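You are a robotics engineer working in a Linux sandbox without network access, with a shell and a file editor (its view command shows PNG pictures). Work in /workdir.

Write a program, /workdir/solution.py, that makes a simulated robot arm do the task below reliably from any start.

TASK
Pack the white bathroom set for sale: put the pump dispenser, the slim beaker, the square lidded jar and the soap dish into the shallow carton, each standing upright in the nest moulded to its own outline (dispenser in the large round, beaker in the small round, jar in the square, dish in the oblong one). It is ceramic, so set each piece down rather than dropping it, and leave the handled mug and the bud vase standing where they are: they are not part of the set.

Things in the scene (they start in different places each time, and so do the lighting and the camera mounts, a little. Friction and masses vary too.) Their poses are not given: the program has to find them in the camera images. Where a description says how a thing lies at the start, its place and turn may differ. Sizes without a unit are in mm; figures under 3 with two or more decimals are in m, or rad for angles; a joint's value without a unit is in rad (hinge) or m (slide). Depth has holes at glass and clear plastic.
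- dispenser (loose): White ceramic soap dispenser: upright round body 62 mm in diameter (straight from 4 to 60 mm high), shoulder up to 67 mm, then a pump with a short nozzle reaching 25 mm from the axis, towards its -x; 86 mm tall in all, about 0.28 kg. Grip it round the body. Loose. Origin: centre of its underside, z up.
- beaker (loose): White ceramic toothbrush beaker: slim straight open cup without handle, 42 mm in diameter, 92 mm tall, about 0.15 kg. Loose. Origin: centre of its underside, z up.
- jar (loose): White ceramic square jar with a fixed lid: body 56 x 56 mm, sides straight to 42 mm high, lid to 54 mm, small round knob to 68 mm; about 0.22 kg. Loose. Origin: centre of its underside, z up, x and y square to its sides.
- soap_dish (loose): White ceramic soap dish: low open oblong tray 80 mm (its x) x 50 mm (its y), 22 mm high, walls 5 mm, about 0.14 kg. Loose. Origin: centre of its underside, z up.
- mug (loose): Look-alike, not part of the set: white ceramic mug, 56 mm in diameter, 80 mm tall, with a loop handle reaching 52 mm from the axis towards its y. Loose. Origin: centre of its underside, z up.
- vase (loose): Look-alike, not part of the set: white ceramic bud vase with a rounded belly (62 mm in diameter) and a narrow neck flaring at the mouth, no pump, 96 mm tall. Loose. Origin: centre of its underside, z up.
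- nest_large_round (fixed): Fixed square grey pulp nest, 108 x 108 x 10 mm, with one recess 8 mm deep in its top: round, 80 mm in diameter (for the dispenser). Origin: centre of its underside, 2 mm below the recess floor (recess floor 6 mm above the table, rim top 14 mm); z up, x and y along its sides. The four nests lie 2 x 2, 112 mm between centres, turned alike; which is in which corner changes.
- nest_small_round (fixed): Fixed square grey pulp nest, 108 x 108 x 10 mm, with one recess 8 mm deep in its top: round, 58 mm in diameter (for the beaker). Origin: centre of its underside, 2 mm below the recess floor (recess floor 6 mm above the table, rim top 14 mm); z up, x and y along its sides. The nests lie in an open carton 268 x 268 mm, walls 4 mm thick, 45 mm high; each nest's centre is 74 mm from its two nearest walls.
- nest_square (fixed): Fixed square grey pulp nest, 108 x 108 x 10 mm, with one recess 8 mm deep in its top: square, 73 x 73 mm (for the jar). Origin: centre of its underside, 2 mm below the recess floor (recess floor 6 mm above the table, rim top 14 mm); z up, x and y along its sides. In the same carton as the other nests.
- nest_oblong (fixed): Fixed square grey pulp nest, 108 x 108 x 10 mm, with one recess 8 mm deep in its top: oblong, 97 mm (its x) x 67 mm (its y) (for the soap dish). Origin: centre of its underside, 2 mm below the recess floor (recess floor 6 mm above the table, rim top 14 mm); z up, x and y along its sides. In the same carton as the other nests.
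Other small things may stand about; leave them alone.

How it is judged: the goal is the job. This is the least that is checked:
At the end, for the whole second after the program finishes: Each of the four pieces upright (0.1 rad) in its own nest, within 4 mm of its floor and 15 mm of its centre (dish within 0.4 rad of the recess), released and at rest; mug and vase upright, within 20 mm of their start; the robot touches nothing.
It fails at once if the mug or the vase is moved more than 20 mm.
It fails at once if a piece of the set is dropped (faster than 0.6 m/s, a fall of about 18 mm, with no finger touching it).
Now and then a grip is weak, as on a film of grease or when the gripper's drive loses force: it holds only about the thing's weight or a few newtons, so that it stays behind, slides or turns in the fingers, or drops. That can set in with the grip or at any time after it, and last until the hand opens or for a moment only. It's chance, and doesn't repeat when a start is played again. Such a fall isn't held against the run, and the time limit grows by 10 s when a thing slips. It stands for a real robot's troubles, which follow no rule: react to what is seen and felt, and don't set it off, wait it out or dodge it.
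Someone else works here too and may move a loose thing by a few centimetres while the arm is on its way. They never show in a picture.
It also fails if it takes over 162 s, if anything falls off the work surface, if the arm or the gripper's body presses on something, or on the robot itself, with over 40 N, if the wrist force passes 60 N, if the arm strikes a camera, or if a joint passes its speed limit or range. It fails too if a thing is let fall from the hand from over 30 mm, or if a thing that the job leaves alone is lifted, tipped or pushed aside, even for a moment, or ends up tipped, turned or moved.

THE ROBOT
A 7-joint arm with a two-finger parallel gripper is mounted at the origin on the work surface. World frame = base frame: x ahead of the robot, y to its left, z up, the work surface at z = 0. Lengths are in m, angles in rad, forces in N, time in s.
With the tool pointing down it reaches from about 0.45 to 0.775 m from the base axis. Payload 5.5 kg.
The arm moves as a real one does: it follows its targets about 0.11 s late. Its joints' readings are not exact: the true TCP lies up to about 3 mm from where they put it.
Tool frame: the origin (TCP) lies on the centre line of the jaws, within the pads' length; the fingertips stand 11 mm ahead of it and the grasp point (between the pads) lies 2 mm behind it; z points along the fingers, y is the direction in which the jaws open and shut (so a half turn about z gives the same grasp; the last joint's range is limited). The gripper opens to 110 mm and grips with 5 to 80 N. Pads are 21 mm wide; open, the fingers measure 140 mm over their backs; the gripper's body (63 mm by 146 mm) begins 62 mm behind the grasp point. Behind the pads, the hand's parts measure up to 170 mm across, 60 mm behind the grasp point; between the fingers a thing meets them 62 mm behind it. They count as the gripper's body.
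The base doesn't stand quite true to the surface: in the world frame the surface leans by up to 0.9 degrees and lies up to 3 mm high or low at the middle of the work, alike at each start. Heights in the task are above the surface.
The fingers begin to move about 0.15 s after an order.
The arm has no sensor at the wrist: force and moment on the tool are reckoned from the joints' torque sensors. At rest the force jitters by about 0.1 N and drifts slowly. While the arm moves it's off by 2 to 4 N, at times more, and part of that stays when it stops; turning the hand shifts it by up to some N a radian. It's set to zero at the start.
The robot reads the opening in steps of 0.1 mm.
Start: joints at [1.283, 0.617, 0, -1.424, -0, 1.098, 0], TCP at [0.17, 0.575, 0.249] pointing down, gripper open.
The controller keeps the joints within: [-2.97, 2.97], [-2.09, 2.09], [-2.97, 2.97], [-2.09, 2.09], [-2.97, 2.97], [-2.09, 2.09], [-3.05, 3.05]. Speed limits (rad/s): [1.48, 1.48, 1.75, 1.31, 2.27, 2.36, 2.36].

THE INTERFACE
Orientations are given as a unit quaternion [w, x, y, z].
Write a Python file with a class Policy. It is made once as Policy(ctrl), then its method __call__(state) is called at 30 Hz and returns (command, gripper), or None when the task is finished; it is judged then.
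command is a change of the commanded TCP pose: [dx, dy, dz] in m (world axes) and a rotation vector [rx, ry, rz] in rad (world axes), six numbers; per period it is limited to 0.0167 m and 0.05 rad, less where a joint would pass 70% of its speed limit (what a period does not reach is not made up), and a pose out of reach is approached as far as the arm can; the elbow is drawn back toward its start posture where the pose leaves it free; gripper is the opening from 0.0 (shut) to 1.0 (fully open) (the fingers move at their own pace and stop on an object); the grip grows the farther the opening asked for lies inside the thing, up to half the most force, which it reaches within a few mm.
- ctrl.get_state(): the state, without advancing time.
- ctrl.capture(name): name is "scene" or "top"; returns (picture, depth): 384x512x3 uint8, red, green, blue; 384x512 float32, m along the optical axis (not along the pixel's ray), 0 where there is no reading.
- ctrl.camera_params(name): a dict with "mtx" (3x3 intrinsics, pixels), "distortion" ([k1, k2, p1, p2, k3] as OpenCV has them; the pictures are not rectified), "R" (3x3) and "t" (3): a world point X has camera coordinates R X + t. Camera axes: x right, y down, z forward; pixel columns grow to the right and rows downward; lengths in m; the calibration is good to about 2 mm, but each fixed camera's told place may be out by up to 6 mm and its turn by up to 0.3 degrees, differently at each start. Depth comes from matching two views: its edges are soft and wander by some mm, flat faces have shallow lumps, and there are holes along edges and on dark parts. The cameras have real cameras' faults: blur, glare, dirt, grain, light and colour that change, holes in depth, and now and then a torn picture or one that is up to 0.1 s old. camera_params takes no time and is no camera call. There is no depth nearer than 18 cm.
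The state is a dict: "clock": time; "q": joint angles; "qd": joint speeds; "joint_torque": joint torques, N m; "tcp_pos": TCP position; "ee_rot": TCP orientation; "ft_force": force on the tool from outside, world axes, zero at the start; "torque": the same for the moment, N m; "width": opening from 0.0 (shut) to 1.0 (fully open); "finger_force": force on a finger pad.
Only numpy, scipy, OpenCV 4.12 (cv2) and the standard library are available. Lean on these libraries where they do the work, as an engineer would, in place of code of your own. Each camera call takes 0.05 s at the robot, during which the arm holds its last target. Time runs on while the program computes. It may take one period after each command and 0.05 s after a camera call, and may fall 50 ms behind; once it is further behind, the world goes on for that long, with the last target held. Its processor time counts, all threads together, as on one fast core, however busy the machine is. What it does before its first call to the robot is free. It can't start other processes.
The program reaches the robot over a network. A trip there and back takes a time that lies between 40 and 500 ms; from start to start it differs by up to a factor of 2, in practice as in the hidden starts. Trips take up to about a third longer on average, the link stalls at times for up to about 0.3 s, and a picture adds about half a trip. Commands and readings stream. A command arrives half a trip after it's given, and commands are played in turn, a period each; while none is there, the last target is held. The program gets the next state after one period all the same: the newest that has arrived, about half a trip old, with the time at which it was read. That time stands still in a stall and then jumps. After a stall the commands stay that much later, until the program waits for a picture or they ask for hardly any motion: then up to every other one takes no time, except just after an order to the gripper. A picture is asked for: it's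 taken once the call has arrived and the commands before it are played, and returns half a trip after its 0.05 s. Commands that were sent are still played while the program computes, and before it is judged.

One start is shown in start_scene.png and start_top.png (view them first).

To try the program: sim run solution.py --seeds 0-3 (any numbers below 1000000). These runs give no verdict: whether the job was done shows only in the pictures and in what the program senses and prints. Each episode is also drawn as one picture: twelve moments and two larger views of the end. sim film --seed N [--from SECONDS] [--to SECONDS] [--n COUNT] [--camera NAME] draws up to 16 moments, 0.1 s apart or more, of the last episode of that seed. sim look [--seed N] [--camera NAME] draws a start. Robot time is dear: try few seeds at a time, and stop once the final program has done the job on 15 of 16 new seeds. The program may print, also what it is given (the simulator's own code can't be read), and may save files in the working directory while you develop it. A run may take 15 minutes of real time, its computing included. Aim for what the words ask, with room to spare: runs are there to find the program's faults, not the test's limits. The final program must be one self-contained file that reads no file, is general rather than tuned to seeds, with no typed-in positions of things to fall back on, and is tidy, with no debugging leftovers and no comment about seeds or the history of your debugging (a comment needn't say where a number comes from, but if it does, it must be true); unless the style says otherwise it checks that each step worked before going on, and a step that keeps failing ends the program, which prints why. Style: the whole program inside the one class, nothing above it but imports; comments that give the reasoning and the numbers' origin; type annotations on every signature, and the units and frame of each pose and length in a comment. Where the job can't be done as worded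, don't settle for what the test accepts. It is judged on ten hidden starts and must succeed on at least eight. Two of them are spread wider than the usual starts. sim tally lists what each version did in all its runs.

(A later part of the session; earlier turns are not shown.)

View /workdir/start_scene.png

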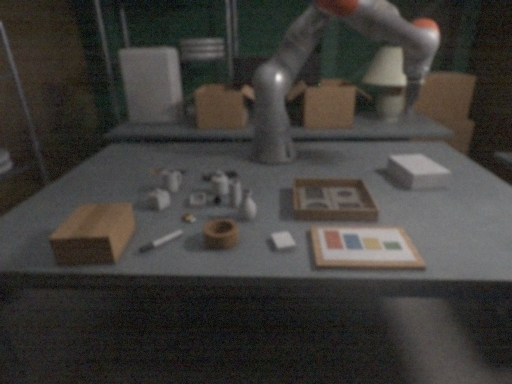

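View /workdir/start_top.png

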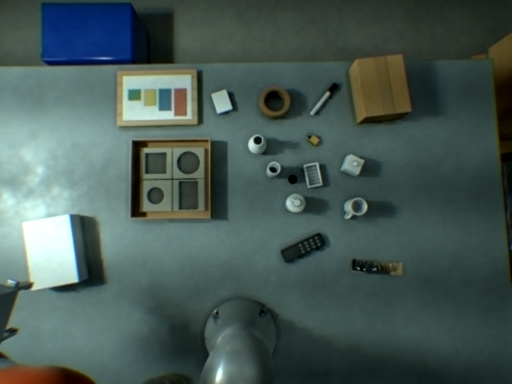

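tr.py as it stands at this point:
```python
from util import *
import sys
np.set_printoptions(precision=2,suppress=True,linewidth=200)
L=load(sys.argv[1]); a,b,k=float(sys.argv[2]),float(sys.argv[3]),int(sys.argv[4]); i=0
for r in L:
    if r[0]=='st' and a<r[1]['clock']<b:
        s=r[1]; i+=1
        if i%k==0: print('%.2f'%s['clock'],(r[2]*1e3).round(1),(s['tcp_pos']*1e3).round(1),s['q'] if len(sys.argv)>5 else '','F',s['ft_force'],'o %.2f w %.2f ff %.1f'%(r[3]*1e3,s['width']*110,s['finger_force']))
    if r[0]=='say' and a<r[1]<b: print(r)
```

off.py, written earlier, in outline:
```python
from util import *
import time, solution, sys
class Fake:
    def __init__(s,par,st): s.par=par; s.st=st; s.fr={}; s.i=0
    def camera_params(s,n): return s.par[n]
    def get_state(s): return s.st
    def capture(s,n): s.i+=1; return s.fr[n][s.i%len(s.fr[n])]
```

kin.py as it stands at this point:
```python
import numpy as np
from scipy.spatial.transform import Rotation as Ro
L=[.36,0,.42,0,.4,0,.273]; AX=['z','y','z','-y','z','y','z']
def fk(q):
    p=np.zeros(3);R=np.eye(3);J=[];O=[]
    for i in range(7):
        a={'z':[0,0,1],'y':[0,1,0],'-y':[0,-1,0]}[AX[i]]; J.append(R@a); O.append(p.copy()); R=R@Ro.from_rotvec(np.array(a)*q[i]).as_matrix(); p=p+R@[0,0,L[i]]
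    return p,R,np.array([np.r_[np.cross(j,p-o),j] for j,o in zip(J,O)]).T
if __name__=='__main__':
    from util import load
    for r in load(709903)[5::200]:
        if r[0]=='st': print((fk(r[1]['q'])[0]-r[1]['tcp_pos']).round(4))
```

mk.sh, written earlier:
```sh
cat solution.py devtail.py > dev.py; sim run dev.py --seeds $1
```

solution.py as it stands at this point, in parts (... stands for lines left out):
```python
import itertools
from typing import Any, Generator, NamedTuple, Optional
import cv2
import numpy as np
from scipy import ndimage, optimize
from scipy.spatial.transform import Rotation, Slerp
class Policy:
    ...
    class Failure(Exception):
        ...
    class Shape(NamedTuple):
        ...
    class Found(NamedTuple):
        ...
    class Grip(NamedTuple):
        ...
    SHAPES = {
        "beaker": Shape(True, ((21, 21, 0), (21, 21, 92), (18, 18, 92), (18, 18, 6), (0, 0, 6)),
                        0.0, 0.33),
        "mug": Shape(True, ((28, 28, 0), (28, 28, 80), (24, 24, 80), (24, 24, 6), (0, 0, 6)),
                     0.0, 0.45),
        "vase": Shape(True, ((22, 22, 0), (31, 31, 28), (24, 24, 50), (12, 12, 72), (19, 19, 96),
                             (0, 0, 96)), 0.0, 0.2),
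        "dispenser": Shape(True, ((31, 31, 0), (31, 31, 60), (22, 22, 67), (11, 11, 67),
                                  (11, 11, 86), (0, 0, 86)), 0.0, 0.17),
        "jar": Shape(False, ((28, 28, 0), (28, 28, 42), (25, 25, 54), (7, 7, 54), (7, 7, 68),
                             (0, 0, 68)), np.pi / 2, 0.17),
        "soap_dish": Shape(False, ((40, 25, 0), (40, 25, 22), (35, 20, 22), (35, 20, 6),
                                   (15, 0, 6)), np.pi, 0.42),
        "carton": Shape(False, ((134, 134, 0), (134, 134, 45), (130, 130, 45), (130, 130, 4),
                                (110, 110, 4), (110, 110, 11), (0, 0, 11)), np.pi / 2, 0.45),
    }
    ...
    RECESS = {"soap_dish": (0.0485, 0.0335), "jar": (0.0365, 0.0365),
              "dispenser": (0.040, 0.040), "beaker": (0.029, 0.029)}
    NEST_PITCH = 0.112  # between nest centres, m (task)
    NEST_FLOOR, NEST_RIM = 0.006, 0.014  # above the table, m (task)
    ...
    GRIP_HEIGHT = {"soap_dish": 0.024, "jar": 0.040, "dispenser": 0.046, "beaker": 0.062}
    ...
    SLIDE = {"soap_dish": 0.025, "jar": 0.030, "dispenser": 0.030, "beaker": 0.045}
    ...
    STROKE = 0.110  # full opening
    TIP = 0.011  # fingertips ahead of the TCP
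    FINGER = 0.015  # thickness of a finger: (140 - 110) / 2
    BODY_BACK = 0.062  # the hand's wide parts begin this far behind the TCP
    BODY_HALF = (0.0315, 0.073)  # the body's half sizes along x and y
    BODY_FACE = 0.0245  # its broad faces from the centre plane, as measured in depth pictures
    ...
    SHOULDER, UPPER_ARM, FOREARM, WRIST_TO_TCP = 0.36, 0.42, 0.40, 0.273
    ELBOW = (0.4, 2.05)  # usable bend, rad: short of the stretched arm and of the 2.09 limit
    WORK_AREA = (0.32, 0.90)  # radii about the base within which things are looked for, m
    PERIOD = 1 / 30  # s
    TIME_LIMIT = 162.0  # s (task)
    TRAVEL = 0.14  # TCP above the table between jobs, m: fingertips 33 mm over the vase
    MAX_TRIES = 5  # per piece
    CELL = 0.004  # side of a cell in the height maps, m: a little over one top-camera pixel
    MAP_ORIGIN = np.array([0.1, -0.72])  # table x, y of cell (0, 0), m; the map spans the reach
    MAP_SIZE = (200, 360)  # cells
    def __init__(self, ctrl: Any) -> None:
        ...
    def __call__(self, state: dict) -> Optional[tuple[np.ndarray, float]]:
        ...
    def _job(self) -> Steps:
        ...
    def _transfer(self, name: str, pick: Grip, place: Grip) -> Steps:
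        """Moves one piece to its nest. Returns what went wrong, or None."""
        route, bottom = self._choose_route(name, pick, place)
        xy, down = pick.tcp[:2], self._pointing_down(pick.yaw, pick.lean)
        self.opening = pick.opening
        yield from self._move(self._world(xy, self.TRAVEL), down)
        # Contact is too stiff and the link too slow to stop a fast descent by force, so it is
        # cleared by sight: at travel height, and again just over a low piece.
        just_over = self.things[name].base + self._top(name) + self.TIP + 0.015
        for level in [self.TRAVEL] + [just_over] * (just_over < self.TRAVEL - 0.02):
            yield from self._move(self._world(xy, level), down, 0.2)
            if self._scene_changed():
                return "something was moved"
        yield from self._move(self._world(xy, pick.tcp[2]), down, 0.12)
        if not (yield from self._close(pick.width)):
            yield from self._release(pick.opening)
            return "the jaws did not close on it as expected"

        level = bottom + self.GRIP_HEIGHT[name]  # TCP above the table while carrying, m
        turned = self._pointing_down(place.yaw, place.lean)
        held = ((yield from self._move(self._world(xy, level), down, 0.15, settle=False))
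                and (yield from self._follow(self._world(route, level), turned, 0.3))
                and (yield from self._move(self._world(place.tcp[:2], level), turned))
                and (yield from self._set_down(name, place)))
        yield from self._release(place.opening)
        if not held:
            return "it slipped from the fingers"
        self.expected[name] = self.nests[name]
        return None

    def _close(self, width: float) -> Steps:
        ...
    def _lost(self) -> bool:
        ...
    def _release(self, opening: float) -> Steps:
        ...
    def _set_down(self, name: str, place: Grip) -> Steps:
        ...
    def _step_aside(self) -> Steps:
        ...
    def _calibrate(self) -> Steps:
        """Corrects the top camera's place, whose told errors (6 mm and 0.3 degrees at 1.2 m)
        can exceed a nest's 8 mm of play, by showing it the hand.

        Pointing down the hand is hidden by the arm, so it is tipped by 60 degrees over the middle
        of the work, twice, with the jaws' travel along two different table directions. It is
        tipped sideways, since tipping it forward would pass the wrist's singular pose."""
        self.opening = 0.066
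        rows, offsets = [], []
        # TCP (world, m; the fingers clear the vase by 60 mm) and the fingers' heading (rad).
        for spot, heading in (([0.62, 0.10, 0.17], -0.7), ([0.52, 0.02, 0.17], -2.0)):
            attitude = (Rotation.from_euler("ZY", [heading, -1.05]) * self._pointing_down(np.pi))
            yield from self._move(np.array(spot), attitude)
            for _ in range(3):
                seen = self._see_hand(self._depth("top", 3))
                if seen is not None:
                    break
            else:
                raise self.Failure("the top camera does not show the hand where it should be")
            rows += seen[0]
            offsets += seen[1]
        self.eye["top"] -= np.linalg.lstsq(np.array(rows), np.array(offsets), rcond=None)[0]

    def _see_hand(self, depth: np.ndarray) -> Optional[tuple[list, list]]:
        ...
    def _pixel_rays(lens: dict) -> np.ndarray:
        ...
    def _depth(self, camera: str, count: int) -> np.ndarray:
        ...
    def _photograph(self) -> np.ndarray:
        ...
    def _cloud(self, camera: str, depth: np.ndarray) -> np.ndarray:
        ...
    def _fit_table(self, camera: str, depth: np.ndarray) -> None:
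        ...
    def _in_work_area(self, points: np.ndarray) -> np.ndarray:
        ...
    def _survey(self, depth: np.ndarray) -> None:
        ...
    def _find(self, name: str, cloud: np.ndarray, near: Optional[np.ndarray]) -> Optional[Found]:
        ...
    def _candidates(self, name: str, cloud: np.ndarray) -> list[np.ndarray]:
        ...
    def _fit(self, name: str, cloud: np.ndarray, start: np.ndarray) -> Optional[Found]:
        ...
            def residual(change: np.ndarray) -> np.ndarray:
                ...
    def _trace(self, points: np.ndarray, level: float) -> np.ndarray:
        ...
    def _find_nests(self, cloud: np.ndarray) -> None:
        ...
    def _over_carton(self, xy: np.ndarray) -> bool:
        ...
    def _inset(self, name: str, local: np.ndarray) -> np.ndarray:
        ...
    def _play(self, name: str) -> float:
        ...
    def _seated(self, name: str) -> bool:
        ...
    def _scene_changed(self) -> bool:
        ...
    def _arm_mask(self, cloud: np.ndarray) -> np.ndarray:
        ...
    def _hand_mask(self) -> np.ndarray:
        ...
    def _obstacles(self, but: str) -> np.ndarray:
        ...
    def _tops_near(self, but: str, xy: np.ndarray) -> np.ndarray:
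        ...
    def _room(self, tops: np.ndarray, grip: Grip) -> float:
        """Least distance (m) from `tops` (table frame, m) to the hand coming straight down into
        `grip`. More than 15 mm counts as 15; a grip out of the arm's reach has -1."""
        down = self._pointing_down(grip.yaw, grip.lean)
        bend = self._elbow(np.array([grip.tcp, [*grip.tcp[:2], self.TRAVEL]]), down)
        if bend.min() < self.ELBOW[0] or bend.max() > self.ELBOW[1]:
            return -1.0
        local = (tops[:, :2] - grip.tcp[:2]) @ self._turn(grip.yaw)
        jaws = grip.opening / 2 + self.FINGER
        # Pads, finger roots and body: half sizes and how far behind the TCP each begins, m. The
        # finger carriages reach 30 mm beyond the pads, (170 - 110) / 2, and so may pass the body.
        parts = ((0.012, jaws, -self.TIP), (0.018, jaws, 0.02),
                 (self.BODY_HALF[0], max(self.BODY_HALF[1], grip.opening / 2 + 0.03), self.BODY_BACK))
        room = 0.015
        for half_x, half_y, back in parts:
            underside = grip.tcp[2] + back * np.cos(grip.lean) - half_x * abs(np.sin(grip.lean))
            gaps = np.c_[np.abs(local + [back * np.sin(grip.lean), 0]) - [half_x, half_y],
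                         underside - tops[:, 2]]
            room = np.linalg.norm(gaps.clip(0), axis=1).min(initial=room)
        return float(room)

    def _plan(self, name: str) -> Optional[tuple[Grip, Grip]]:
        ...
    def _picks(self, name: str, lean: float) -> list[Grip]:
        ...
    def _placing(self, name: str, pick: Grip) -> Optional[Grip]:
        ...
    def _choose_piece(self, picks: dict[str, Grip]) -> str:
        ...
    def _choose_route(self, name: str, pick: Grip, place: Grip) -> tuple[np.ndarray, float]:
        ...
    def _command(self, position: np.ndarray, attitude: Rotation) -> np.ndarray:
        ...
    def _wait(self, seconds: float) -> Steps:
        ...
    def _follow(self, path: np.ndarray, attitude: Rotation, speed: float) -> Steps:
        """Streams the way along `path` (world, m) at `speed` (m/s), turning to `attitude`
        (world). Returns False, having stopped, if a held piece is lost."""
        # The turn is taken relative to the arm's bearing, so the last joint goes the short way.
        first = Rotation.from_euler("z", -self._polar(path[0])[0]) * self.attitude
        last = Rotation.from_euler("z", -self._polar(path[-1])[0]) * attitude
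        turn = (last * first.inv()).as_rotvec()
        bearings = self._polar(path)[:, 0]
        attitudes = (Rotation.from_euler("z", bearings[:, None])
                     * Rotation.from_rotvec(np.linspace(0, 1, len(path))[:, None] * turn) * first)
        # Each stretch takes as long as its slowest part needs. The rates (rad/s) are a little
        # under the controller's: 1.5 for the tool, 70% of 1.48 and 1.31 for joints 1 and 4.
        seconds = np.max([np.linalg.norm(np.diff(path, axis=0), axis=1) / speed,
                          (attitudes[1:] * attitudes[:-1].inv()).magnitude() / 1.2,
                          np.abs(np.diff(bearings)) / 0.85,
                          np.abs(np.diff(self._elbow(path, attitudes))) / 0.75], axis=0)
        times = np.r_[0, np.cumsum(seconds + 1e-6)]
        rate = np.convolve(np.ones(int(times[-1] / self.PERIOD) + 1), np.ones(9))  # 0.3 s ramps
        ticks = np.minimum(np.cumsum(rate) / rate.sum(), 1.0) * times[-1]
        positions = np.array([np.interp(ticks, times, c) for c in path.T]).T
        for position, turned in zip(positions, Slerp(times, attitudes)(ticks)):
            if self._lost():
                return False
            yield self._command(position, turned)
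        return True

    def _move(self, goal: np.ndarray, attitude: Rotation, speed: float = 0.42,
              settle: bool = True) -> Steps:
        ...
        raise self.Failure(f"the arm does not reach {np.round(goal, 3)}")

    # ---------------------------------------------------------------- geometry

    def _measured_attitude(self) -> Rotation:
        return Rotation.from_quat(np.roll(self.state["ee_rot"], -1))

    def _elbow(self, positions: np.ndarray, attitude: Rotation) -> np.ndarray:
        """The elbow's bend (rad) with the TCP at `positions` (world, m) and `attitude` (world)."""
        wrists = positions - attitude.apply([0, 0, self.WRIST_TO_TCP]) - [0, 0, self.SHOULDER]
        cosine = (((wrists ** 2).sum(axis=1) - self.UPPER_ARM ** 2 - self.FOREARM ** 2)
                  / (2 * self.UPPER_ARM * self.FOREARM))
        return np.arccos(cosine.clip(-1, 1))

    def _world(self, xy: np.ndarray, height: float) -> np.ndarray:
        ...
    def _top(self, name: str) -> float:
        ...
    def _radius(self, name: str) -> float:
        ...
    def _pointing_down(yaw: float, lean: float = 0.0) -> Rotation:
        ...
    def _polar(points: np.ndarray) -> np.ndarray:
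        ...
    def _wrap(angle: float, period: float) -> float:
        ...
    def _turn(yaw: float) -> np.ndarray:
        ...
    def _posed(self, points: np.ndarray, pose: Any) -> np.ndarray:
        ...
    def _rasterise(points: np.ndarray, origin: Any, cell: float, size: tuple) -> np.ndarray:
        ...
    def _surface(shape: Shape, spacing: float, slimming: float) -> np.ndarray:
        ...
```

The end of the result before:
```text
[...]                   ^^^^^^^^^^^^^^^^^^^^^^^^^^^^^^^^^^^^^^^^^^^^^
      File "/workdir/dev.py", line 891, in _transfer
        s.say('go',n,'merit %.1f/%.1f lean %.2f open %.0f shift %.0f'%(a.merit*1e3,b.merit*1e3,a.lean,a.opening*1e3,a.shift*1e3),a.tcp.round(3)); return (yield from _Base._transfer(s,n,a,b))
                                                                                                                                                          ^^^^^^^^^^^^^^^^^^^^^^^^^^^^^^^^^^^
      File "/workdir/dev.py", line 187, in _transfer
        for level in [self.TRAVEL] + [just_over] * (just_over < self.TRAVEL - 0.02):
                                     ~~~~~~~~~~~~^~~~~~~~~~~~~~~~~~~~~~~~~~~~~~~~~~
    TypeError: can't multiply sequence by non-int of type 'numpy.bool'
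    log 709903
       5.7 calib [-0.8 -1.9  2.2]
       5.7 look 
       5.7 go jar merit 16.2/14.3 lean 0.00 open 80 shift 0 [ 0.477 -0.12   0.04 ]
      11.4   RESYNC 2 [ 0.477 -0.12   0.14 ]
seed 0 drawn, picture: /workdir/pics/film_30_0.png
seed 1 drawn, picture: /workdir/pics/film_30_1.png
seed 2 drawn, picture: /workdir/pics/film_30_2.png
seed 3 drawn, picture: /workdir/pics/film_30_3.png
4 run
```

```bash
cd /workdir; python3 - <<'E'
s=open('solution.py').read()
s=s.replace("for level in [self.TRAVEL] + [just_over] * (just_over < self.TRAVEL - 0.02):","for level in (self.TRAVEL, just_over) if just_over < self.TRAVEL - 0.02 else (self.TRAVEL,):")
open('solution.py','w').write(s)
E
python3 tr.py 709903 0 11.5 7 q | cut -c1-110
cat > ksim.py <<'E'
from off import *
from kin import fk
LIM=np.array([1.48,1.48,1.75,1.31,2.27,2.36,2.36]); Q0=np.array([1.283,.617,0,-1.424,0,1.098,0])
def play(P,q,gen):
    pk=np.zeros(7); n=0; qm=abs(q)
    for c in gen:
        J=fk(q)[2]; Ji=np.linalg.pinv(J); dq=Ji@c+(np.eye(7)-Ji@J)@(Q0-q)*.015; q=q+dq
        for _ in range(2):
            p,R,J=fk(q); q=q+np.linalg.pinv(J)@np.r_[P.target-p,(P.attitude*Ro.from_matrix(R).inv()).as_rotvec()]
        pk=np.maximum(pk,abs(dq)*30/LIM); n+=1; qm=np.maximum(qm,abs(q))
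    return q,pk,n/30,qm
f,c,_=next(starts()); P=solution.Policy(c); P._survey(P._photograph()); t0,a0=P.target,P.attitude
for poses in ([([.62,.1,.17],-.7),([.52,.02,.17],-2.0)],[([.55,.12,.17],-1.9),([.62,.02,.17],-.7)],[([.52,.15,.17],-1.75),([.66,.02,.17],-.6)],[([.5,.15,.17],-1.9),([.62,-.02,.17],-.9)]):
    P.target,P.attitude=t0,a0; q=Q0.copy(); print(poses)
    for spot,h in poses:
        q,pk,t,qm=play(P,q,P._move(np.array(spot),Ro.from_euler('ZY',[h,-1.05])*P._pointing_down(np.pi),settle=False)); print('  ',pk.round(2),t,q.round(2))
    t1,a1=P.target,P.attitude; w=np.zeros(7); ts=[];m=np.zeros(7)
    for xy in ([.43,-.08],[.45,-.35],[.72,0],[.68,-.3],[.58,-.13],[.5,.08]):
        for tw in (-1.5,0,1.5):
            P.target,P.attitude=t1,a1
            _,pk,t,qm=play(P,q,P._move(np.r_[xy,.14],P._pointing_down(np.arctan2(xy[1],xy[0])+np.pi+tw),settle=False)); w=np.maximum(w,pk); ts.append(t); m=np.maximum(m,qm)
    print('   hover',w.round(2),np.mean(ts).round(2),m.round(2))
E
python3 ksim.py
```

```text
1.46 [207.  564.8 244.1] [171.5 575.1 248.4] [ 1.28  0.62 -0.   -1.43 -0.    1.1   0.  ] F [-2.02  0.64  0.15]
1.69 [285.8 533.3 234.2] [210.2 564.  243.5] [ 1.26  0.59 -0.05 -1.48 -0.01  1.01  0.06] F [-3.2   1.58 -0.73]
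1.93 [361.  490.  224.2] [287.9 532.4 233.8] [ 1.23  0.56 -0.15 -1.59 -0.03  0.83  0.2 ] F [-0.52 -1.25 -1.3 ]
2.15 [429.6 436.2 214.3] [357.6 492.4 224.5] [ 1.23  0.55 -0.27 -1.67 -0.08  0.67  0.37] F [-0.42 -2.16 -0.47]
2.39 [490.2 372.7 204.3] [428.9 436.8 213.9] [ 1.26  0.58 -0.44 -1.75 -0.15  0.51  0.6 ] F [-0.91 -2.62  0.11]
2.62 [541.4 300.8 194.3] [487.4 375.7 204. ] [ 1.32  0.65 -0.64 -1.81 -0.19  0.38  0.82] F [-1.17 -1.06 -0.53]
2.86 [582.1 221.8 184.3] [540.6 301.5 193.4] [ 1.37  0.8  -0.85 -1.84 -0.18  0.28  1.04] F [ 0.16 -2.57  0.71]
3.09 [610.8 138.8 174.4] [581.4 222.7 183.7] [ 1.37  0.98 -1.   -1.84 -0.11  0.24  1.23] F [-1.08 -2.94 -1.16]
3.33 [620. 100. 170.] [610.  141.  174.3] [ 1.33  1.17 -1.1  -1.82 -0.04  0.26  1.41] F [-1.65 -5.05 -0.8 ] o 
3.55 [620. 100. 170.] [619.4 102.  170.1] [ 1.29  1.25 -1.13 -1.8  -0.03  0.28  1.51] F [-1.02 -4.4  -0.32] o 
4.33 [611.1  91.4 170. ] [619.7  99.6 170. ] [ 1.29  1.25 -1.13 -1.8  -0.06  0.29  1.54] F [-2.46 -3.22 -0.41]
4.57 [590.9  73.1 170. ] [610.3  90.4 169.9] [ 1.27  1.26 -1.12 -1.75 -0.05  0.44  1.6 ] F [-2.01 -2.91  0.18]
4.80 [569.9  55.6 170. ] [591.4  73.1 169.8] [ 1.22  1.27 -1.1  -1.63 -0.03  0.72  1.7 ] F [-2.12 -1.2  -0.09]
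5.03 [548.3  39.3 170. ] [570.3  55.7 169.8] [ 1.13  1.27 -1.06 -1.51 -0.02  1.    1.81] F [-1.41 -2.42 -1.37]
5.27 [527.4  24.8 170. ] [548.7  39.3 169.7] [ 1.01  1.28 -1.02 -1.39  0.    1.26  1.93] F [-1.82 -0.92 -1.55]
5.49 [520.  20. 170.] [528.7  25.4 169.8] [ 0.9   1.28 -0.97 -1.29  0.03  1.46  2.04] F [-0.87 -3.41 -0.32] o 
('say', 5.7333, 'calib [-0.8 -1.9  2.2]')
('say', 5.7333, 'look ')
('say', 5.7333, 'go jar merit 16.2/14.3 lean 0.00 open 80 shift 0 [ 0.477 -0.12   0.04 ]')
5.73 [520.   19.7 169.9] [520.3  19.9 169.9] [ 0.84  1.26 -0.91 -1.26  0.01  1.53  2.11] F [-0.49 -2.37  0.02]
7.83 [518.4  10.4 168. ] [519.9  19.3 169.8] [ 0.81  1.23 -0.85 -1.26 -0.04  1.53  2.14] F [ 0.19 -1.49 -0.36]
8.06 [515.2  -6.2 164.6] [518.5  10.  168. ] [ 0.81  1.16 -0.79 -1.34 -0.12  1.43  2.05] F [-1.39 -1.96  0.42]
8.29 [511.5 -22.7 161.2] [515.3  -6.4 164.8] [ 0.81  1.05 -0.71 -1.49 -0.24  1.24  1.89] F [-1.66 -2.36 -0.39]
8.52 [507.2 -38.9 157.8] [511.8 -22.2 161.4] [ 0.78  0.94 -0.65 -1.63 -0.34  1.06  1.72] F [-1.65 -2.2  -1.39]
8.75 [502.5 -54.8 154.3] [507.5 -38.4 157.9] [ 0.72  0.82 -0.58 -1.76 -0.43  0.89  1.52] F [-1.9  -1.01 -0.49]
8.99 [497.2 -70.5 150.9] [502.5 -54.8 154.1] [ 0.6   0.71 -0.5  -1.87 -0.49  0.73  1.27] F [-0.03 -2.34 -0.61]
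9.22 [491.5 -85.9 147.5] [497.3 -69.8 150.6] [ 0.43  0.61 -0.38 -1.93 -0.5   0.62  0.96] F [-1.49 -2.63 -0.19]
9.46 [ 485.2 -101.   144.1] [491.7 -84.7 147.3] [ 0.19  0.55 -0.21 -1.95 -0.44  0.56  0.57] F [-0.91 -2.62 -1.
9.69 [ 478.9 -115.   140.8] [486.4 -97.5 144.3] [-0.06  0.53 -0.04 -1.94 -0.34  0.58  0.19] F [-0.05 -2.12 -0.
9.93 [ 476.6 -119.9  139.6] [ 480.8 -110.1  141.4] [-0.28  0.55  0.12 -1.9  -0.25  0.64 -0.18] F [ 0.63 -3.1  
10.16 [ 476.6 -119.9  139.6] [ 478.5 -115.2  140.4] [-0.35  0.56  0.17 -1.88 -0.2   0.68 -0.33] F [ 0.68 -1.65
10.39 [ 476.6 -119.9  139.6] [ 478.4 -115.1  140.4] [-0.34  0.56  0.16 -1.88 -0.19  0.68 -0.35] F [ 0.44 -1.53
10.62 [ 476.6 -119.9  139.6] [ 478.4 -115.1  140.4] [-0.34  0.56  0.15 -1.88 -0.18  0.68 -0.35] F [ 0.44 -1.46
10.86 [ 478.2 -115.6  140.3] [ 478.4 -115.1  140.4] [-0.33  0.56  0.14 -1.88 -0.17  0.68 -0.36] F [ 0.48 -1.5 
11.08 [ 476.8 -119.4  139.7] [ 478.2 -115.6  140.3] [-0.33  0.56  0.14 -1.87 -0.16  0.68 -0.38] F [ 0.63 -0.88
11.32 [ 476.6 -119.9  139.6] [ 477.1 -118.6  139.9] [-0.36  0.57  0.15 -1.86 -0.14  0.71 -0.46] F [ 0.43 -1.49
('say', 11.45, '  RESYNC 2 [ 0.477 -0.12   0.14 ]')
[([0.62, 0.1, 0.17], -0.7), ([0.52, 0.02, 0.17], -2.0)]
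   [0.23 0.61 0.55 0.38 0.24 0.34 0.39] 2.1 [ 1.32  1.31 -1.19 -1.8   0.24  0.29  1.29]
   [0.35 0.23 0.15 0.42 0.09 0.59 0.25] 1.3666666666666667 [ 0.93  1.44 -1.23 -1.25  0.3   1.57  1.9 ]
   hover [1.05 0.62 0.5  0.58 0.28 0.47 0.83] 2.01 [1.07 1.45 1.38 2.02 1.19 2.03 4.46]
[([0.55, 0.12, 0.17], -1.9), ([0.62, 0.02, 0.17], -0.7)]
   [0.38 0.29 0.3  0.34 0.1  0.24 0.42] 2.966666666666667 [ 0.9   1.36 -0.96 -1.01  0.09  1.7   2.09]
   [0.25 0.13 0.14 0.58 0.16 0.71 0.21] 1.4666666666666666 [ 1.18  1.22 -1.13 -1.91 -0.16  0.1   1.56]
   hover [5.84 0.97 5.49 0.57 3.63 1.5  2.98] 1.71 [1.18 1.22 1.13 2.2  1.41 1.26 1.56]
[([0.52, 0.15, 0.17], -1.75), ([0.66, 0.02, 0.17], -0.6)]
   [0.34 0.3  0.31 0.29 0.11 0.24 0.44] 2.8333333333333335 [ 1.07  1.32 -0.98 -1.18  0.07  1.57  2.05]
   [0.17 0.11 0.12 0.57 0.18 0.8  0.27] 1.2666666666666666 [ 1.1   1.22 -1.11 -1.85 -0.16 -0.    1.48]
   hover [5.67 1.02 5.42 0.57 3.81 1.7  3.28] 1.68 [1.14 1.22 1.11 2.14 2.43 1.25 1.48]
[([0.5, 0.15, 0.17], -1.9), ([0.62, -0.02, 0.17], -0.9)]
   [0.34 0.28 0.3  0.25 0.11 0.22 0.44] 2.966666666666667 [ 1.03  1.32 -0.96 -1.14  0.12  1.68  2.13]
   [0.15 0.11 0.12 0.58 0.21 0.72 0.26] 1.2 [ 1.1   1.23 -1.11 -1.82 -0.15  0.29  1.62]
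   hover [2.89 0.91 2.61 0.57 0.74 0.66 1.4 ] 1.73 [1.12 1.23 1.11 2.19 1.09 1.26 1.62]
```

```bash
cd /workdir; python3 - <<'E'
s=open('ksim.py').read()
i=s.index('for poses in ('); j=s.index('\n',i)
s=s[:i]+'''for poses in ([([.64,.1,.17],-.8,0),([.54,.0,.17],-2.0,0)],[([.66,.15,.17],-.7,0),([.56,.0,.17],-1.9,0)],[([.68,.1,.17],-.8,0),([.58,-.05,.17],-2.0,0)],[([.56,.1,.17],-2.0,0),([.68,-.02,.17],-0.9,0)],[([.70,.1,.17],-.8,np.pi),([.58,-.05,.17],-2.0,np.pi)]):'''+s[j:]
s=s.replace('for spot,h in poses','for spot,h,ro in poses').replace("P._pointing_down(np.pi),settle","P._pointing_down(ro),settle")
open('ksim.py','w').write(s)
E
python3 ksim.py
```

```text
[([0.64, 0.1, 0.17], -0.8, 0), ([0.54, 0.0, 0.17], -2.0, 0)]
   [0.17 0.2  0.25 0.36 0.35 0.29 0.29] 1.9666666666666666 [ 0.89  0.94 -0.52 -1.68 -1.1   0.71 -0.83]
   [0.25 0.13 0.13 0.38 0.39 0.42 0.11] 1.3 [ 0.56  1.11 -0.43 -1.2  -0.39  1.59 -0.79]
   hover [1.   0.47 0.37 0.58 0.37 0.42 0.62] 1.87 [0.67 1.34 0.81 2.01 0.7  1.96 1.6 ]
[([0.66, 0.15, 0.17], -0.7, 0), ([0.56, 0.0, 0.17], -1.9, 0)]
   [0.17 0.23 0.26 0.35 0.36 0.31 0.32] 1.9 [ 0.91  0.96 -0.5  -1.61 -1.11  0.69 -0.87]
   [0.26 0.12 0.11 0.33 0.36 0.4  0.09] 1.3 [ 0.57  1.11 -0.43 -1.2  -0.44  1.54 -0.83]
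   hover [0.98 0.48 0.39 0.58 0.39 0.41 0.6 ] 1.91 [0.66 1.38 0.8  2.01 0.69 1.99 1.6 ]
[([0.68, 0.1, 0.17], -0.8, 0), ([0.58, -0.05, 0.17], -2.0, 0)]
   [0.19 0.23 0.23 0.31 0.31 0.29 0.3 ] 2.033333333333333 [ 0.82  0.98 -0.51 -1.56 -1.05  0.71 -0.92]
   [0.28 0.14 0.1  0.37 0.34 0.4  0.1 ] 1.3 [ 0.46  1.16 -0.44 -1.09 -0.43  1.59 -0.87]
   hover [0.94 0.45 0.39 0.58 0.36 0.42 0.55] 1.89 [0.65 1.46 0.79 2.01 0.68 2.09 1.59]
[([0.56, 0.1, 0.17], -2.0, 0), ([0.68, -0.02, 0.17], -0.9, 0)]
   [0.32 0.27 0.13 0.35 0.14 0.29 0.23] 1.8333333333333333 [ 0.58  1.21 -0.32 -0.93 -0.39  1.81 -0.73]
   [0.11 0.21 0.24 0.56 0.44 0.6  0.2 ] 1.2666666666666666 [ 0.68  0.96 -0.54 -1.64 -1.15  0.63 -0.85]
   hover [1.04 0.64 0.74 0.57 1.57 0.52 0.67] 2.08 [0.79 1.17 0.73 2.13 2.93 1.29 1.93]
[([0.7, 0.1, 0.17], -0.8, 3.141592653589793), ([0.58, -0.05, 0.17], -2.0, 3.141592653589793)]
   [0.24 0.53 0.47 0.25 0.16 0.3  0.36] 2.1666666666666665 [ 1.13  1.35 -1.17 -1.49  0.14  0.5   1.39]
   [0.34 0.13 0.09 0.33 0.06 0.49 0.2 ] 1.3 [ 0.73  1.43 -1.17 -1.09  0.22  1.54  1.89]
   hover [0.94 0.57 0.48 1.62 0.32 0.45 0.8 ] 2.05 [0.97 1.91 1.35 2.01 1.17 2.46 4.72]
```

```bash
cd /workdir; cat > edlib.py <<'E'
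s=open('solution.py').read()
def rep(a,b):
    global s
    assert s.count(a)==1,(s.count(a),a); s=s.replace(a,b)
def between(a,b,new):
    global s
    i=s.index(a); j=s.index(b,i); s=s[:i]+new+s[j:]
def done(): open('solution.py','w').write(s)
E
python3 - <<'E'
from edlib import *
rep('(([0.62, 0.10, 0.17], -0.7), ([0.52, 0.02, 0.17], -2.0))','(([0.66, 0.15, 0.17], -0.65), ([0.56, 0.0, 0.17], -1.9))')
rep('attitude = (Rotation.from_euler("ZY", [heading, -1.05]) * self._pointing_down(np.pi))','attitude = self._pointing_down(heading, 1.05)')
rep('''        # Each stretch takes''','''        wrists = self._wrists(path, attitudes)
        # Each stretch takes''')
rep('np.abs(np.diff(bearings)) / 0.85','np.abs(np.diff(self._polar(wrists)[:, 0])) / 0.75')
rep('self._elbow(path, attitudes)','self._elbow(wrists)')
rep('self._elbow(np.array([grip.tcp, [*grip.tcp[:2], self.TRAVEL]]), down)','self._elbow(self._wrists(np.array([grip.tcp, [*grip.tcp[:2], self.TRAVEL]]), down))')
between('    def _elbow(','        cosine =','''    def _wrists(self, positions: np.ndarray, attitude: Rotation) -> np.ndarray:
        """Shoulder-to-wrist vectors (world, m) for TCP `positions` (world, m) and `attitude`."""
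        return positions - attitude.apply([0, 0, self.WRIST_TO_TCP]) - [0, 0, self.SHOULDER]

    def _elbow(self, wrists: np.ndarray) -> np.ndarray:
        """The elbow's bend (rad) for shoulder-to-wrist vectors (world, m)."""
''')
done()
E
python3 - <<'E'
s=open('/workdir/ksim.py').read()
i=s.index('for poses in ('); j=s.index('\n',i)
s=s[:i]+'for poses in ([([.66,.15,.17],-.65,0),([.56,.0,.17],-1.9,0)],):'+s[j:]
s+='\nprint((P._pointing_down(-.7,1.05)*(Ro.from_euler("ZY",[-.7,-1.05])*P._pointing_down(0)).inv()).magnitude())'
open('/workdir/ksim.py','w').write(s)
E
python3 ksim.py; sh mk.sh 0-3
```

```text
[([0.66, 0.15, 0.17], -0.65, 0), ([0.56, 0.0, 0.17], -1.9, 0)]
   [0.16 0.23 0.28 0.36 0.39 0.33 0.32] 1.9 [ 0.93  0.95 -0.53 -1.65 -1.16  0.63 -0.84]
   [0.26 0.12 0.14 0.35 0.39 0.41 0.12] 1.3333333333333333 [ 0.57  1.11 -0.43 -1.2  -0.44  1.54 -0.83]
   hover [0.78 0.48 0.39 0.58 0.37 0.41 0.56] 1.94 [0.66 1.38 0.8  2.01 0.69 1.99 1.6 ]
2.044325800678625e-16
seed 0: ran (20.4 s, 0.75 s of it while the program computed)
  peaks (forces smoothed over 0.04 s; joint_speed as a share of its limit): {'wrist_N': 3.3, 'joint_speed': 0.45}
  printed:
    log 632697
       5.8 calib [1.6 1.2 0.4]
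       5.8 look 
       5.8 go soap_dish merit 14.6/9.4 lean 0.00 open 104 shift 0 [ 0.58  -0.127  0.024]
      12.8  grip w 79.7 cmd 77.5 F 39.6 r 0.594 True
    stopped at 18.9 s: the grip does not ease
seed 1: ran (17.58 s, 0.93 s of it while the program computed)
  peaks (forces smoothed over 0.04 s; joint_speed as a share of its limit): {'wrist_N': 3.66, 'joint_speed': 0.41}
  printed:
    log 741610
       5.3 calib [-3.3  7.4 -4.5]
       5.3 look 
       5.3 go jar merit 16.2/14.4 lean 0.00 open 80 shift 0 [0.684 0.015 0.04 ]
      11.8  grip w 56.0 cmd 53.5 F 39.4 r 0.685 True
    stopped at 16.1 s: the grip does not ease
seed 2: ran (23.62 s, 1.02 s of it while the program computed)
  peaks (forces smoothed over 0.04 s; joint_speed as a share of its limit): {'wrist_N': 4.64, 'joint_speed': 0.53}; upsets: ['dispenser was moved 19 mm at 7.8 s']
  printed:
    log 326434
       5.6 calib [3.  2.8 0. ]
       5.6 look 
       5.6 go dispenser merit 16.5/14.9 lean 0.00 open 86 shift 0 [ 0.44  -0.088  0.046]
       9.2 CHANGED at z 0.137
    dispenser: something was moved; looking again
      11.4 look  MOVED dispenser [14.7 -7.5] mis 0.08
      11.4 go dispenser merit 16.5/14.9 lean 0.00 open 86 shift 0 [ 0.454 -0.096  0.046]
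      17.6  grip w 61.3 cmd 59.5 F 40.0 r 0.464 True
    stopped at 22.2 s: the grip does not ease
seed 3: ran (36.87 s, 1.01 s of it while the program computed)
  peaks (forces smoothed over 0.04 s; joint_speed as a share of its limit): {'wrist_N': 4.03, 'joint_speed': 0.63}; upsets: ['dispenser was moved 25 mm at 7.5 s']
  printed:
    log 709903
       5.5 calib [-0.2 -2.7  1.5]
       5.5 look 
       5.5 go jar merit 16.2/14.3 lean 0.00 open 80 shift 0 [ 0.476 -0.12   0.04 ]
       8.5 CHANGED at z 0.140
    jar: something was moved; looking again
      10.7 look  MOVED dispenser [-12.9  20.6] mis 0.08
      10.7 go jar merit 16.2/14.3 lean 0.00 open 80 shift 0 [ 0.476 -0.118  0.04 ]
      17.0  grip w 55.6 cmd 53.5 F 39.8 r 0.490 True
      22.5  set jar dz 2.0 dF 3.6 Ff 18.4 took 3.2 True
      24.9 look  [jar off [ 0.8 -0.2] yaw -0.01 play 7.3 base 5.1 mis 0.12]
      24.9 go beaker merit 16.5/15.0 lean 0.00 open 66 shift 0 [ 0.626 -0.135  0.062]
      30.9  grip w 41.7 cmd 39.5 F 40.0 r 0.641 True
    stopped at 35.5 s: the grip does not ease
seed 0 drawn, picture: /workdir/pics/film_34_0.png
seed 1 drawn, picture: /workdir/pics/film_34_1.png
seed 2 drawn, picture: /workdir/pics/film_34_2.png
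seed 3 drawn, picture: /workdir/pics/film_34_3.png
4 run
```

```bash
cd /workdir; python3 tr.py 632697 17.1 19 4; python3 tr.py 741610 14.3 17 4;python3 tr.py 326434 20.4 23 4; python3 tr.py 709903 19.5 23.2 3;  python3 tr.py 709903 33.7 36 4
```

```text
17.22 [402.2 282.5  65.2] [402.1 282.5  75.5]  F [-0.74  0.37 -2.33] o 77.50 w 79.73 ff 39.6
17.35 [402.2 282.5  65.2] [402.  282.5  67. ]  F [-0.46 -0.38 -2.73] o 77.50 w 79.73 ff 39.6
17.48 [402.2 282.5  65.2] [402.1 282.5  65.3]  F [-0.65 -1.03 -1.87] o 79.38 w 79.73 ff 39.6
17.62 [402.2 282.5  65.2] [402.1 282.5  65.2]  F [-0.73 -1.14 -1.89] o 79.38 w 79.73 ff 39.6
17.76 [402.2 282.5  65.2] [402.1 282.5  65.2]  F [-0.79 -1.1  -1.77] o 79.38 w 79.87 ff 24.4
17.88 [402.2 282.5  65.2] [402.1 282.5  65.2]  F [-0.82 -1.09 -1.89] o 79.38 w 79.87 ff 23.9
18.02 [402.2 282.5  65.2] [402.1 282.5  65.2]  F [-0.82 -1.07 -1.92] o 79.38 w 79.87 ff 23.9
18.15 [402.2 282.5  65.2] [402.1 282.5  65.2]  F [-0.63 -1.08 -1.83] o 79.38 w 79.87 ff 23.9
18.28 [402.2 282.5  65.2] [402.1 282.5  65.2]  F [-0.64 -1.08 -1.9 ] o 79.38 w 79.87 ff 23.9
18.38 [402.2 282.5  65.2] [402.1 282.5  65.2]  F [-0.77 -1.06 -1.81] o 79.38 w 79.87 ff 23.9
18.56 [402.2 282.5  65.2] [402.1 282.5  65.2]  F [-0.77 -1.16 -1.81] o 79.38 w 79.87 ff 23.9
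18.68 [402.2 282.5  65.2] [402.1 282.5  65.2]  F [-0.75 -1.09 -1.77] o 79.38 w 79.87 ff 23.9
18.82 [402.2 282.5  65.2] [402.1 282.5  65.2]  F [-0.75 -1.08 -1.82] o 79.38 w 79.87 ff 23.9
14.41 [585.  178.1  84.5] [585.  178.1  97.7]  F [-6.19  0.74 -2.99] o 53.50 w 55.98 ff 39.4
14.53 [585.  178.1  84.5] [584.8 178.   88.1]  F [-6.09  0.7  -4.15] o 53.50 w 55.98 ff 39.4
14.67 [585.  178.1  84.5] [584.8 178.   84.7]  F [-5.75  0.96 -3.25] o 55.63 w 55.98 ff 39.4
14.80 [585.  178.1  84.5] [584.9 178.1  84.4]  F [-5.73  1.01 -2.87] o 55.63 w 55.98 ff 39.4
14.94 [585.  178.1  84.5] [584.9 178.1  84.4]  F [-5.75  1.03 -2.82] o 55.63 w 56.12 ff 23.5
15.07 [585.  178.1  84.5] [584.9 178.1  84.4]  F [-5.7   1.02 -2.78] o 55.63 w 56.12 ff 23.4
15.21 [585.  178.1  84.5] [584.9 178.1  84.4]  F [-5.73  0.92 -2.86] o 55.63 w 56.12 ff 23.4
15.34 [585.  178.1  84.5] [584.9 178.1  84.4]  F [-5.63  0.98 -2.91] o 55.63 w 56.12 ff 23.4
15.47 [585.  178.1  84.5] [584.9 178.1  84.4]  F [-5.64  0.93 -2.8 ] o 55.63 w 56.12 ff 23.4
15.53 [585.  178.1  84.5] [584.9 178.1  84.4]  F [-5.68  0.97 -2.9 ] o 55.63 w 56.12 ff 23.4
15.74 [585.  178.1  84.5] [584.9 178.1  84.4]  F [-5.72  0.99 -2.8 ] o 55.63 w 56.12 ff 23.4
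15.86 [585.  178.1  84.5] [584.9 178.1  84.4]  F [-5.79  1.02 -2.82] o 55.63 w 56.12 ff 23.4
16.01 [585.  178.1  84.5] [584.9 178.1  84.4]  F [-5.78  0.92 -2.78] o 55.63 w 56.12 ff 23.4
16.14 [585.  178.1  84.5] [584.9 178.1  84.4]  F [-5.77  0.94 -2.91] o 55.63 w 56.12 ff 23.4
20.52 [546.  104.1  89.3] [545.9 104.1  96.7]  F [-1.91 -2.34 -3.59] o 59.50 w 61.35 ff 40.0
20.65 [546.  104.1  89.3] [545.8 104.   90.4]  F [-1.76 -1.81 -3.6 ] o 59.50 w 61.35 ff 40.0
20.78 [546.  104.1  89.3] [545.9 104.1  89.3]  F [-1.79 -2.04 -2.74] o 61.00 w 61.35 ff 40.0
20.92 [546.  104.1  89.3] [545.9 104.1  89.3]  F [-1.8  -2.08 -2.57] o 61.00 w 61.35 ff 40.0
21.05 [546.  104.1  89.3] [545.9 104.1  89.3]  F [-1.82 -2.   -2.48] o 61.00 w 61.35 ff 40.0
21.18 [546.  104.1  89.3] [545.9 104.1  89.3]  F [-1.85 -1.99 -2.5 ] o 61.00 w 61.49 ff 22.6
21.32 [546.  104.1  89.3] [545.9 104.1  89.3]  F [-1.79 -2.07 -2.61] o 61.00 w 61.49 ff 22.5
21.45 [546.  104.1  89.3] [545.9 104.1  89.3]  F [-1.86 -2.1  -2.61] o 61.00 w 61.49 ff 22.5
21.58 [546.  104.1  89.3] [545.9 104.1  89.3]  F [-1.87 -2.05 -2.6 ] o 61.00 w 61.49 ff 22.5
21.72 [546.  104.1  89.3] [545.9 104.1  89.3]  F [-1.78 -2.12 -2.46] o 61.00 w 61.49 ff 22.5
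21.86 [546.  104.1  89.3] [545.9 104.1  89.3]  F [-1.79 -2.01 -2.48] o 61.00 w 61.49 ff 22.5
21.99 [546.  104.1  89.3] [545.9 104.1  89.3]  F [-1.78 -2.07 -2.49] o 61.00 w 61.49 ff 22.5
22.12 [546.  104.1  89.3] [545.9 104.1  89.3]  F [-1.75 -2.08 -2.55] o 61.00 w 61.49 ff 22.5
19.60 [563.  187.2  99.8] [563.  187.2 116. ]  F [-1.45 -1.62 -1.23] o 53.50 w 55.55 ff 39.8
19.70 [563.  187.2  90.9] [563.  187.2 111.6]  F [-0.63 -0.5  -0.18] o 53.50 w 55.55 ff 39.8
19.80 [563.  187.2  86.5] [563.  187.2 103.2]  F [-0.64 -0.4  -1.74] o 53.50 w 55.55 ff 39.8
19.90 [563.  187.2  86. ] [562.9 187.1  94.1]  F [ 0.4   0.28 -2.12] o 53.50 w 55.55 ff 39.8
20.00 [563.  187.2  86. ] [562.8 187.1  88.1]  F [-0.21  1.25 -2.11] o 53.50 w 55.55 ff 39.8
20.10 [563.  187.2  86. ] [562.8 187.1  86.2]  F [-0.58  0.82 -1.91] o 55.20 w 55.55 ff 39.8
20.20 [563.  187.2  86. ] [562.9 187.1  86. ]  F [-0.66  0.81 -1.51] o 55.20 w 55.55 ff 39.8
20.30 [563.  187.2  86. ] [562.9 187.1  85.9]  F [-0.78  0.83 -1.42] o 55.20 w 55.55 ff 39.8
20.40 [563.  187.2  86. ] [562.9 187.1  85.9]  F [-0.78  0.86 -1.47] o 55.20 w 55.69 ff 22.7
20.50 [563.  187.2  86. ] [562.9 187.1  85.9]  F [-0.81  0.83 -1.51] o 55.20 w 55.69 ff 22.6
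20.59 [563.  187.2  86. ] [562.9 187.1  85.9]  F [-0.7   0.78 -1.53] o 55.20 w 55.69 ff 22.6
20.71 [563.  187.2  86. ] [562.9 187.1  85.9]  F [-0.72  0.73 -1.43] o 55.20 w 55.69 ff 22.6
20.80 [563.  187.2  86. ] [562.9 187.1  85.9]  F [-0.85  0.88 -1.35] o 55.20 w 55.69 ff 22.6
20.90 [563.  187.2  84.7] [562.9 187.1  85.9]  F [-0.77  0.71 -1.62] o 55.20 w 55.69 ff 18.4
21.00 [563.  187.2  81.6] [562.9 187.1  85.9]  F [-0.75  0.83 -1.23] o 55.20 w 55.69 ff 18.4
21.09 [563.  187.2  76.6] [563.  187.1  85.3]  F [-0.97  0.52 -1.15] o 55.20 w 55.69 ff 18.4
21.20 [563.  187.2  70.9] [563.  187.2  82.6]  F [-0.65  0.67 -0.83] o 55.20 w 55.69 ff 18.4
21.30 [563.  187.2  65.2] [563.  187.2  78.3]  F [-0.88  0.03 -0.4 ] o 55.20 w 55.69 ff 18.4
21.40 [563.  187.2  59.6] [562.9 187.1  72.9]  F [-0.25 -0.58 -1.4 ] o 55.20 w 55.69 ff 18.4
21.48 [563.  187.2  55.2] [562.9 187.1  68.2]  F [-0.41 -0.36 -1.91] o 55.20 w 55.69 ff 18.4
21.60 [563.  187.2  52.6] [562.9 187.1  61.6]  F [-0.78 -0.59 -2.06] o 55.20 w 55.69 ff 18.4
21.70 [563.  187.2  52. ] [562.9 187.1  56.7]  F [-0.38 -0.56 -2.3 ] o 55.20 w 55.69 ff 18.4
21.80 [563.  187.2  52. ] [562.9 187.1  53.5]  F [-0.15 -0.39 -2.01] o 55.20 w 55.69 ff 18.4
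21.90 [563.  187.2  51.8] [562.9 187.1  52.2]  F [-0.12 -0.14 -1.77] o 55.20 w 55.69 ff 18.4
22.01 [563.  187.2  51.5] [562.9 187.1  52. ]  F [-0.15 -0.19 -1.37] o 55.20 w 55.69 ff 18.4
22.10 [563.  187.2  51.2] [562.9 187.1  51.8]  F [-0.28 -0.12 -1.41] o 55.20 w 55.69 ff 18.4
22.20 [563.  187.2  50.9] [562.9 187.1  51.6]  F [-0.27 -0.16 -1.42] o 55.20 w 55.69 ff 18.4
22.30 [563.  187.2  50.6] [562.9 187.1  51.3]  F [-0.11 -0.11 -1.33] o 55.20 w 55.69 ff 18.4
22.38 [563.  187.2  50.3] [562.9 187.1  51. ]  F [-0.29 -0.08 -1.3 ] o 55.20 w 55.69 ff 18.4
22.50 [563.  187.2  50. ] [562.9 187.1  50.7]  F [-0.34  0.09 -0.15] o 55.20 w 55.69 ff 18.4
('say', 22.5333, ' set jar dz 2.0 dF 3.6 Ff 18.4 took 3.2 True')
22.60 [563.  187.2  50. ] [563.  187.2  50.4]  F [-1.1  -0.25  2.52] o 68.00 w 55.69 ff 18.4
22.70 [563.  187.2  50. ] [563.  187.2  50.2]  F [-1.48 -0.21  3.52] o 68.00 w 55.69 ff 18.5
22.80 [563.  187.2  50. ] [563.  187.2  50.1]  F [-0.09 -0.06  0.49] o 68.00 w 57.25 ff 0.0
22.90 [563.  187.2  50.9] [563.  187.2  50. ]  F [-0.29 -0.04  0.57] o 68.00 w 66.58 ff 0.0
23.00 [563.  187.2  58.5] [563.  187.2  50. ]  F [-0.29 -0.08  0.56] o 68.00 w 67.85 ff 0.0
23.10 [563.  187.2  73.9] [562.9 187.1  50.6]  F [-0.34  0.13 -0.95] o 68.00 w 67.99 ff 0.0
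23.18 [563.  187.2  96. ] [562.8 187.1  54.5]  F [-0.36  0.51 -2.31] o 68.00 w 67.99 ff 0.0
33.83 [457.6  68.9 122.3] [457.6  68.8 126. ]  F [ 0.44 -1.72 -3.91] o 39.50 w 41.70 ff 40.0
33.97 [457.6  68.9 122.3] [457.5  68.8 122.5]  F [ 0.41 -1.65 -3.37] o 41.35 w 41.70 ff 40.0
34.10 [457.6  68.9 122.3] [457.6  68.9 122.3]  F [ 0.32 -1.58 -3.16] o 41.35 w 41.70 ff 40.0
34.23 [457.6  68.9 122.3] [457.6  68.9 122.2]  F [ 0.38 -1.6  -2.91] o 41.35 w 41.84 ff 26.1
34.37 [457.6  68.9 122.3] [457.6  68.9 122.2]  F [ 0.39 -1.61 -3.06] o 41.35 w 41.98 ff 24.8
34.50 [457.6  68.9 122.3] [457.6  68.9 122.2]  F [ 0.3  -1.71 -3.01] o 41.35 w 41.98 ff 24.8
34.63 [457.6  68.9 122.3] [457.6  68.9 122.2]  F [ 0.33 -1.63 -3.05] o 41.35 w 41.98 ff 24.8
34.77 [457.6  68.9 122.3] [457.6  68.9 122.2]  F [ 0.31 -1.63 -3.08] o 41.35 w 41.98 ff 24.8
34.90 [457.6  68.9 122.3] [457.6  68.9 122.2]  F [ 0.33 -1.62 -3.  ] o 41.35 w 41.98 ff 24.8
35.02 [457.6  68.9 122.3] [457.6  68.9 122.2]  F [ 0.44 -1.63 -3.12] o 41.35 w 41.98 ff 24.8
35.17 [457.6  68.9 122.3] [457.6  68.9 122.2]  F [ 0.39 -1.61 -3.2 ] o 41.35 w 41.98 ff 24.8
35.30 [457.6  68.9 122.3] [457.6  68.9 122.2]  F [ 0.33 -1.62 -2.98] o 41.35 w 41.98 ff 24.8
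35.42 [457.6  68.9 122.3] [457.6  68.9 122.2]  F [ 0.39 -1.6  -3.08] o 41.35 w 41.98 ff 24.8
```

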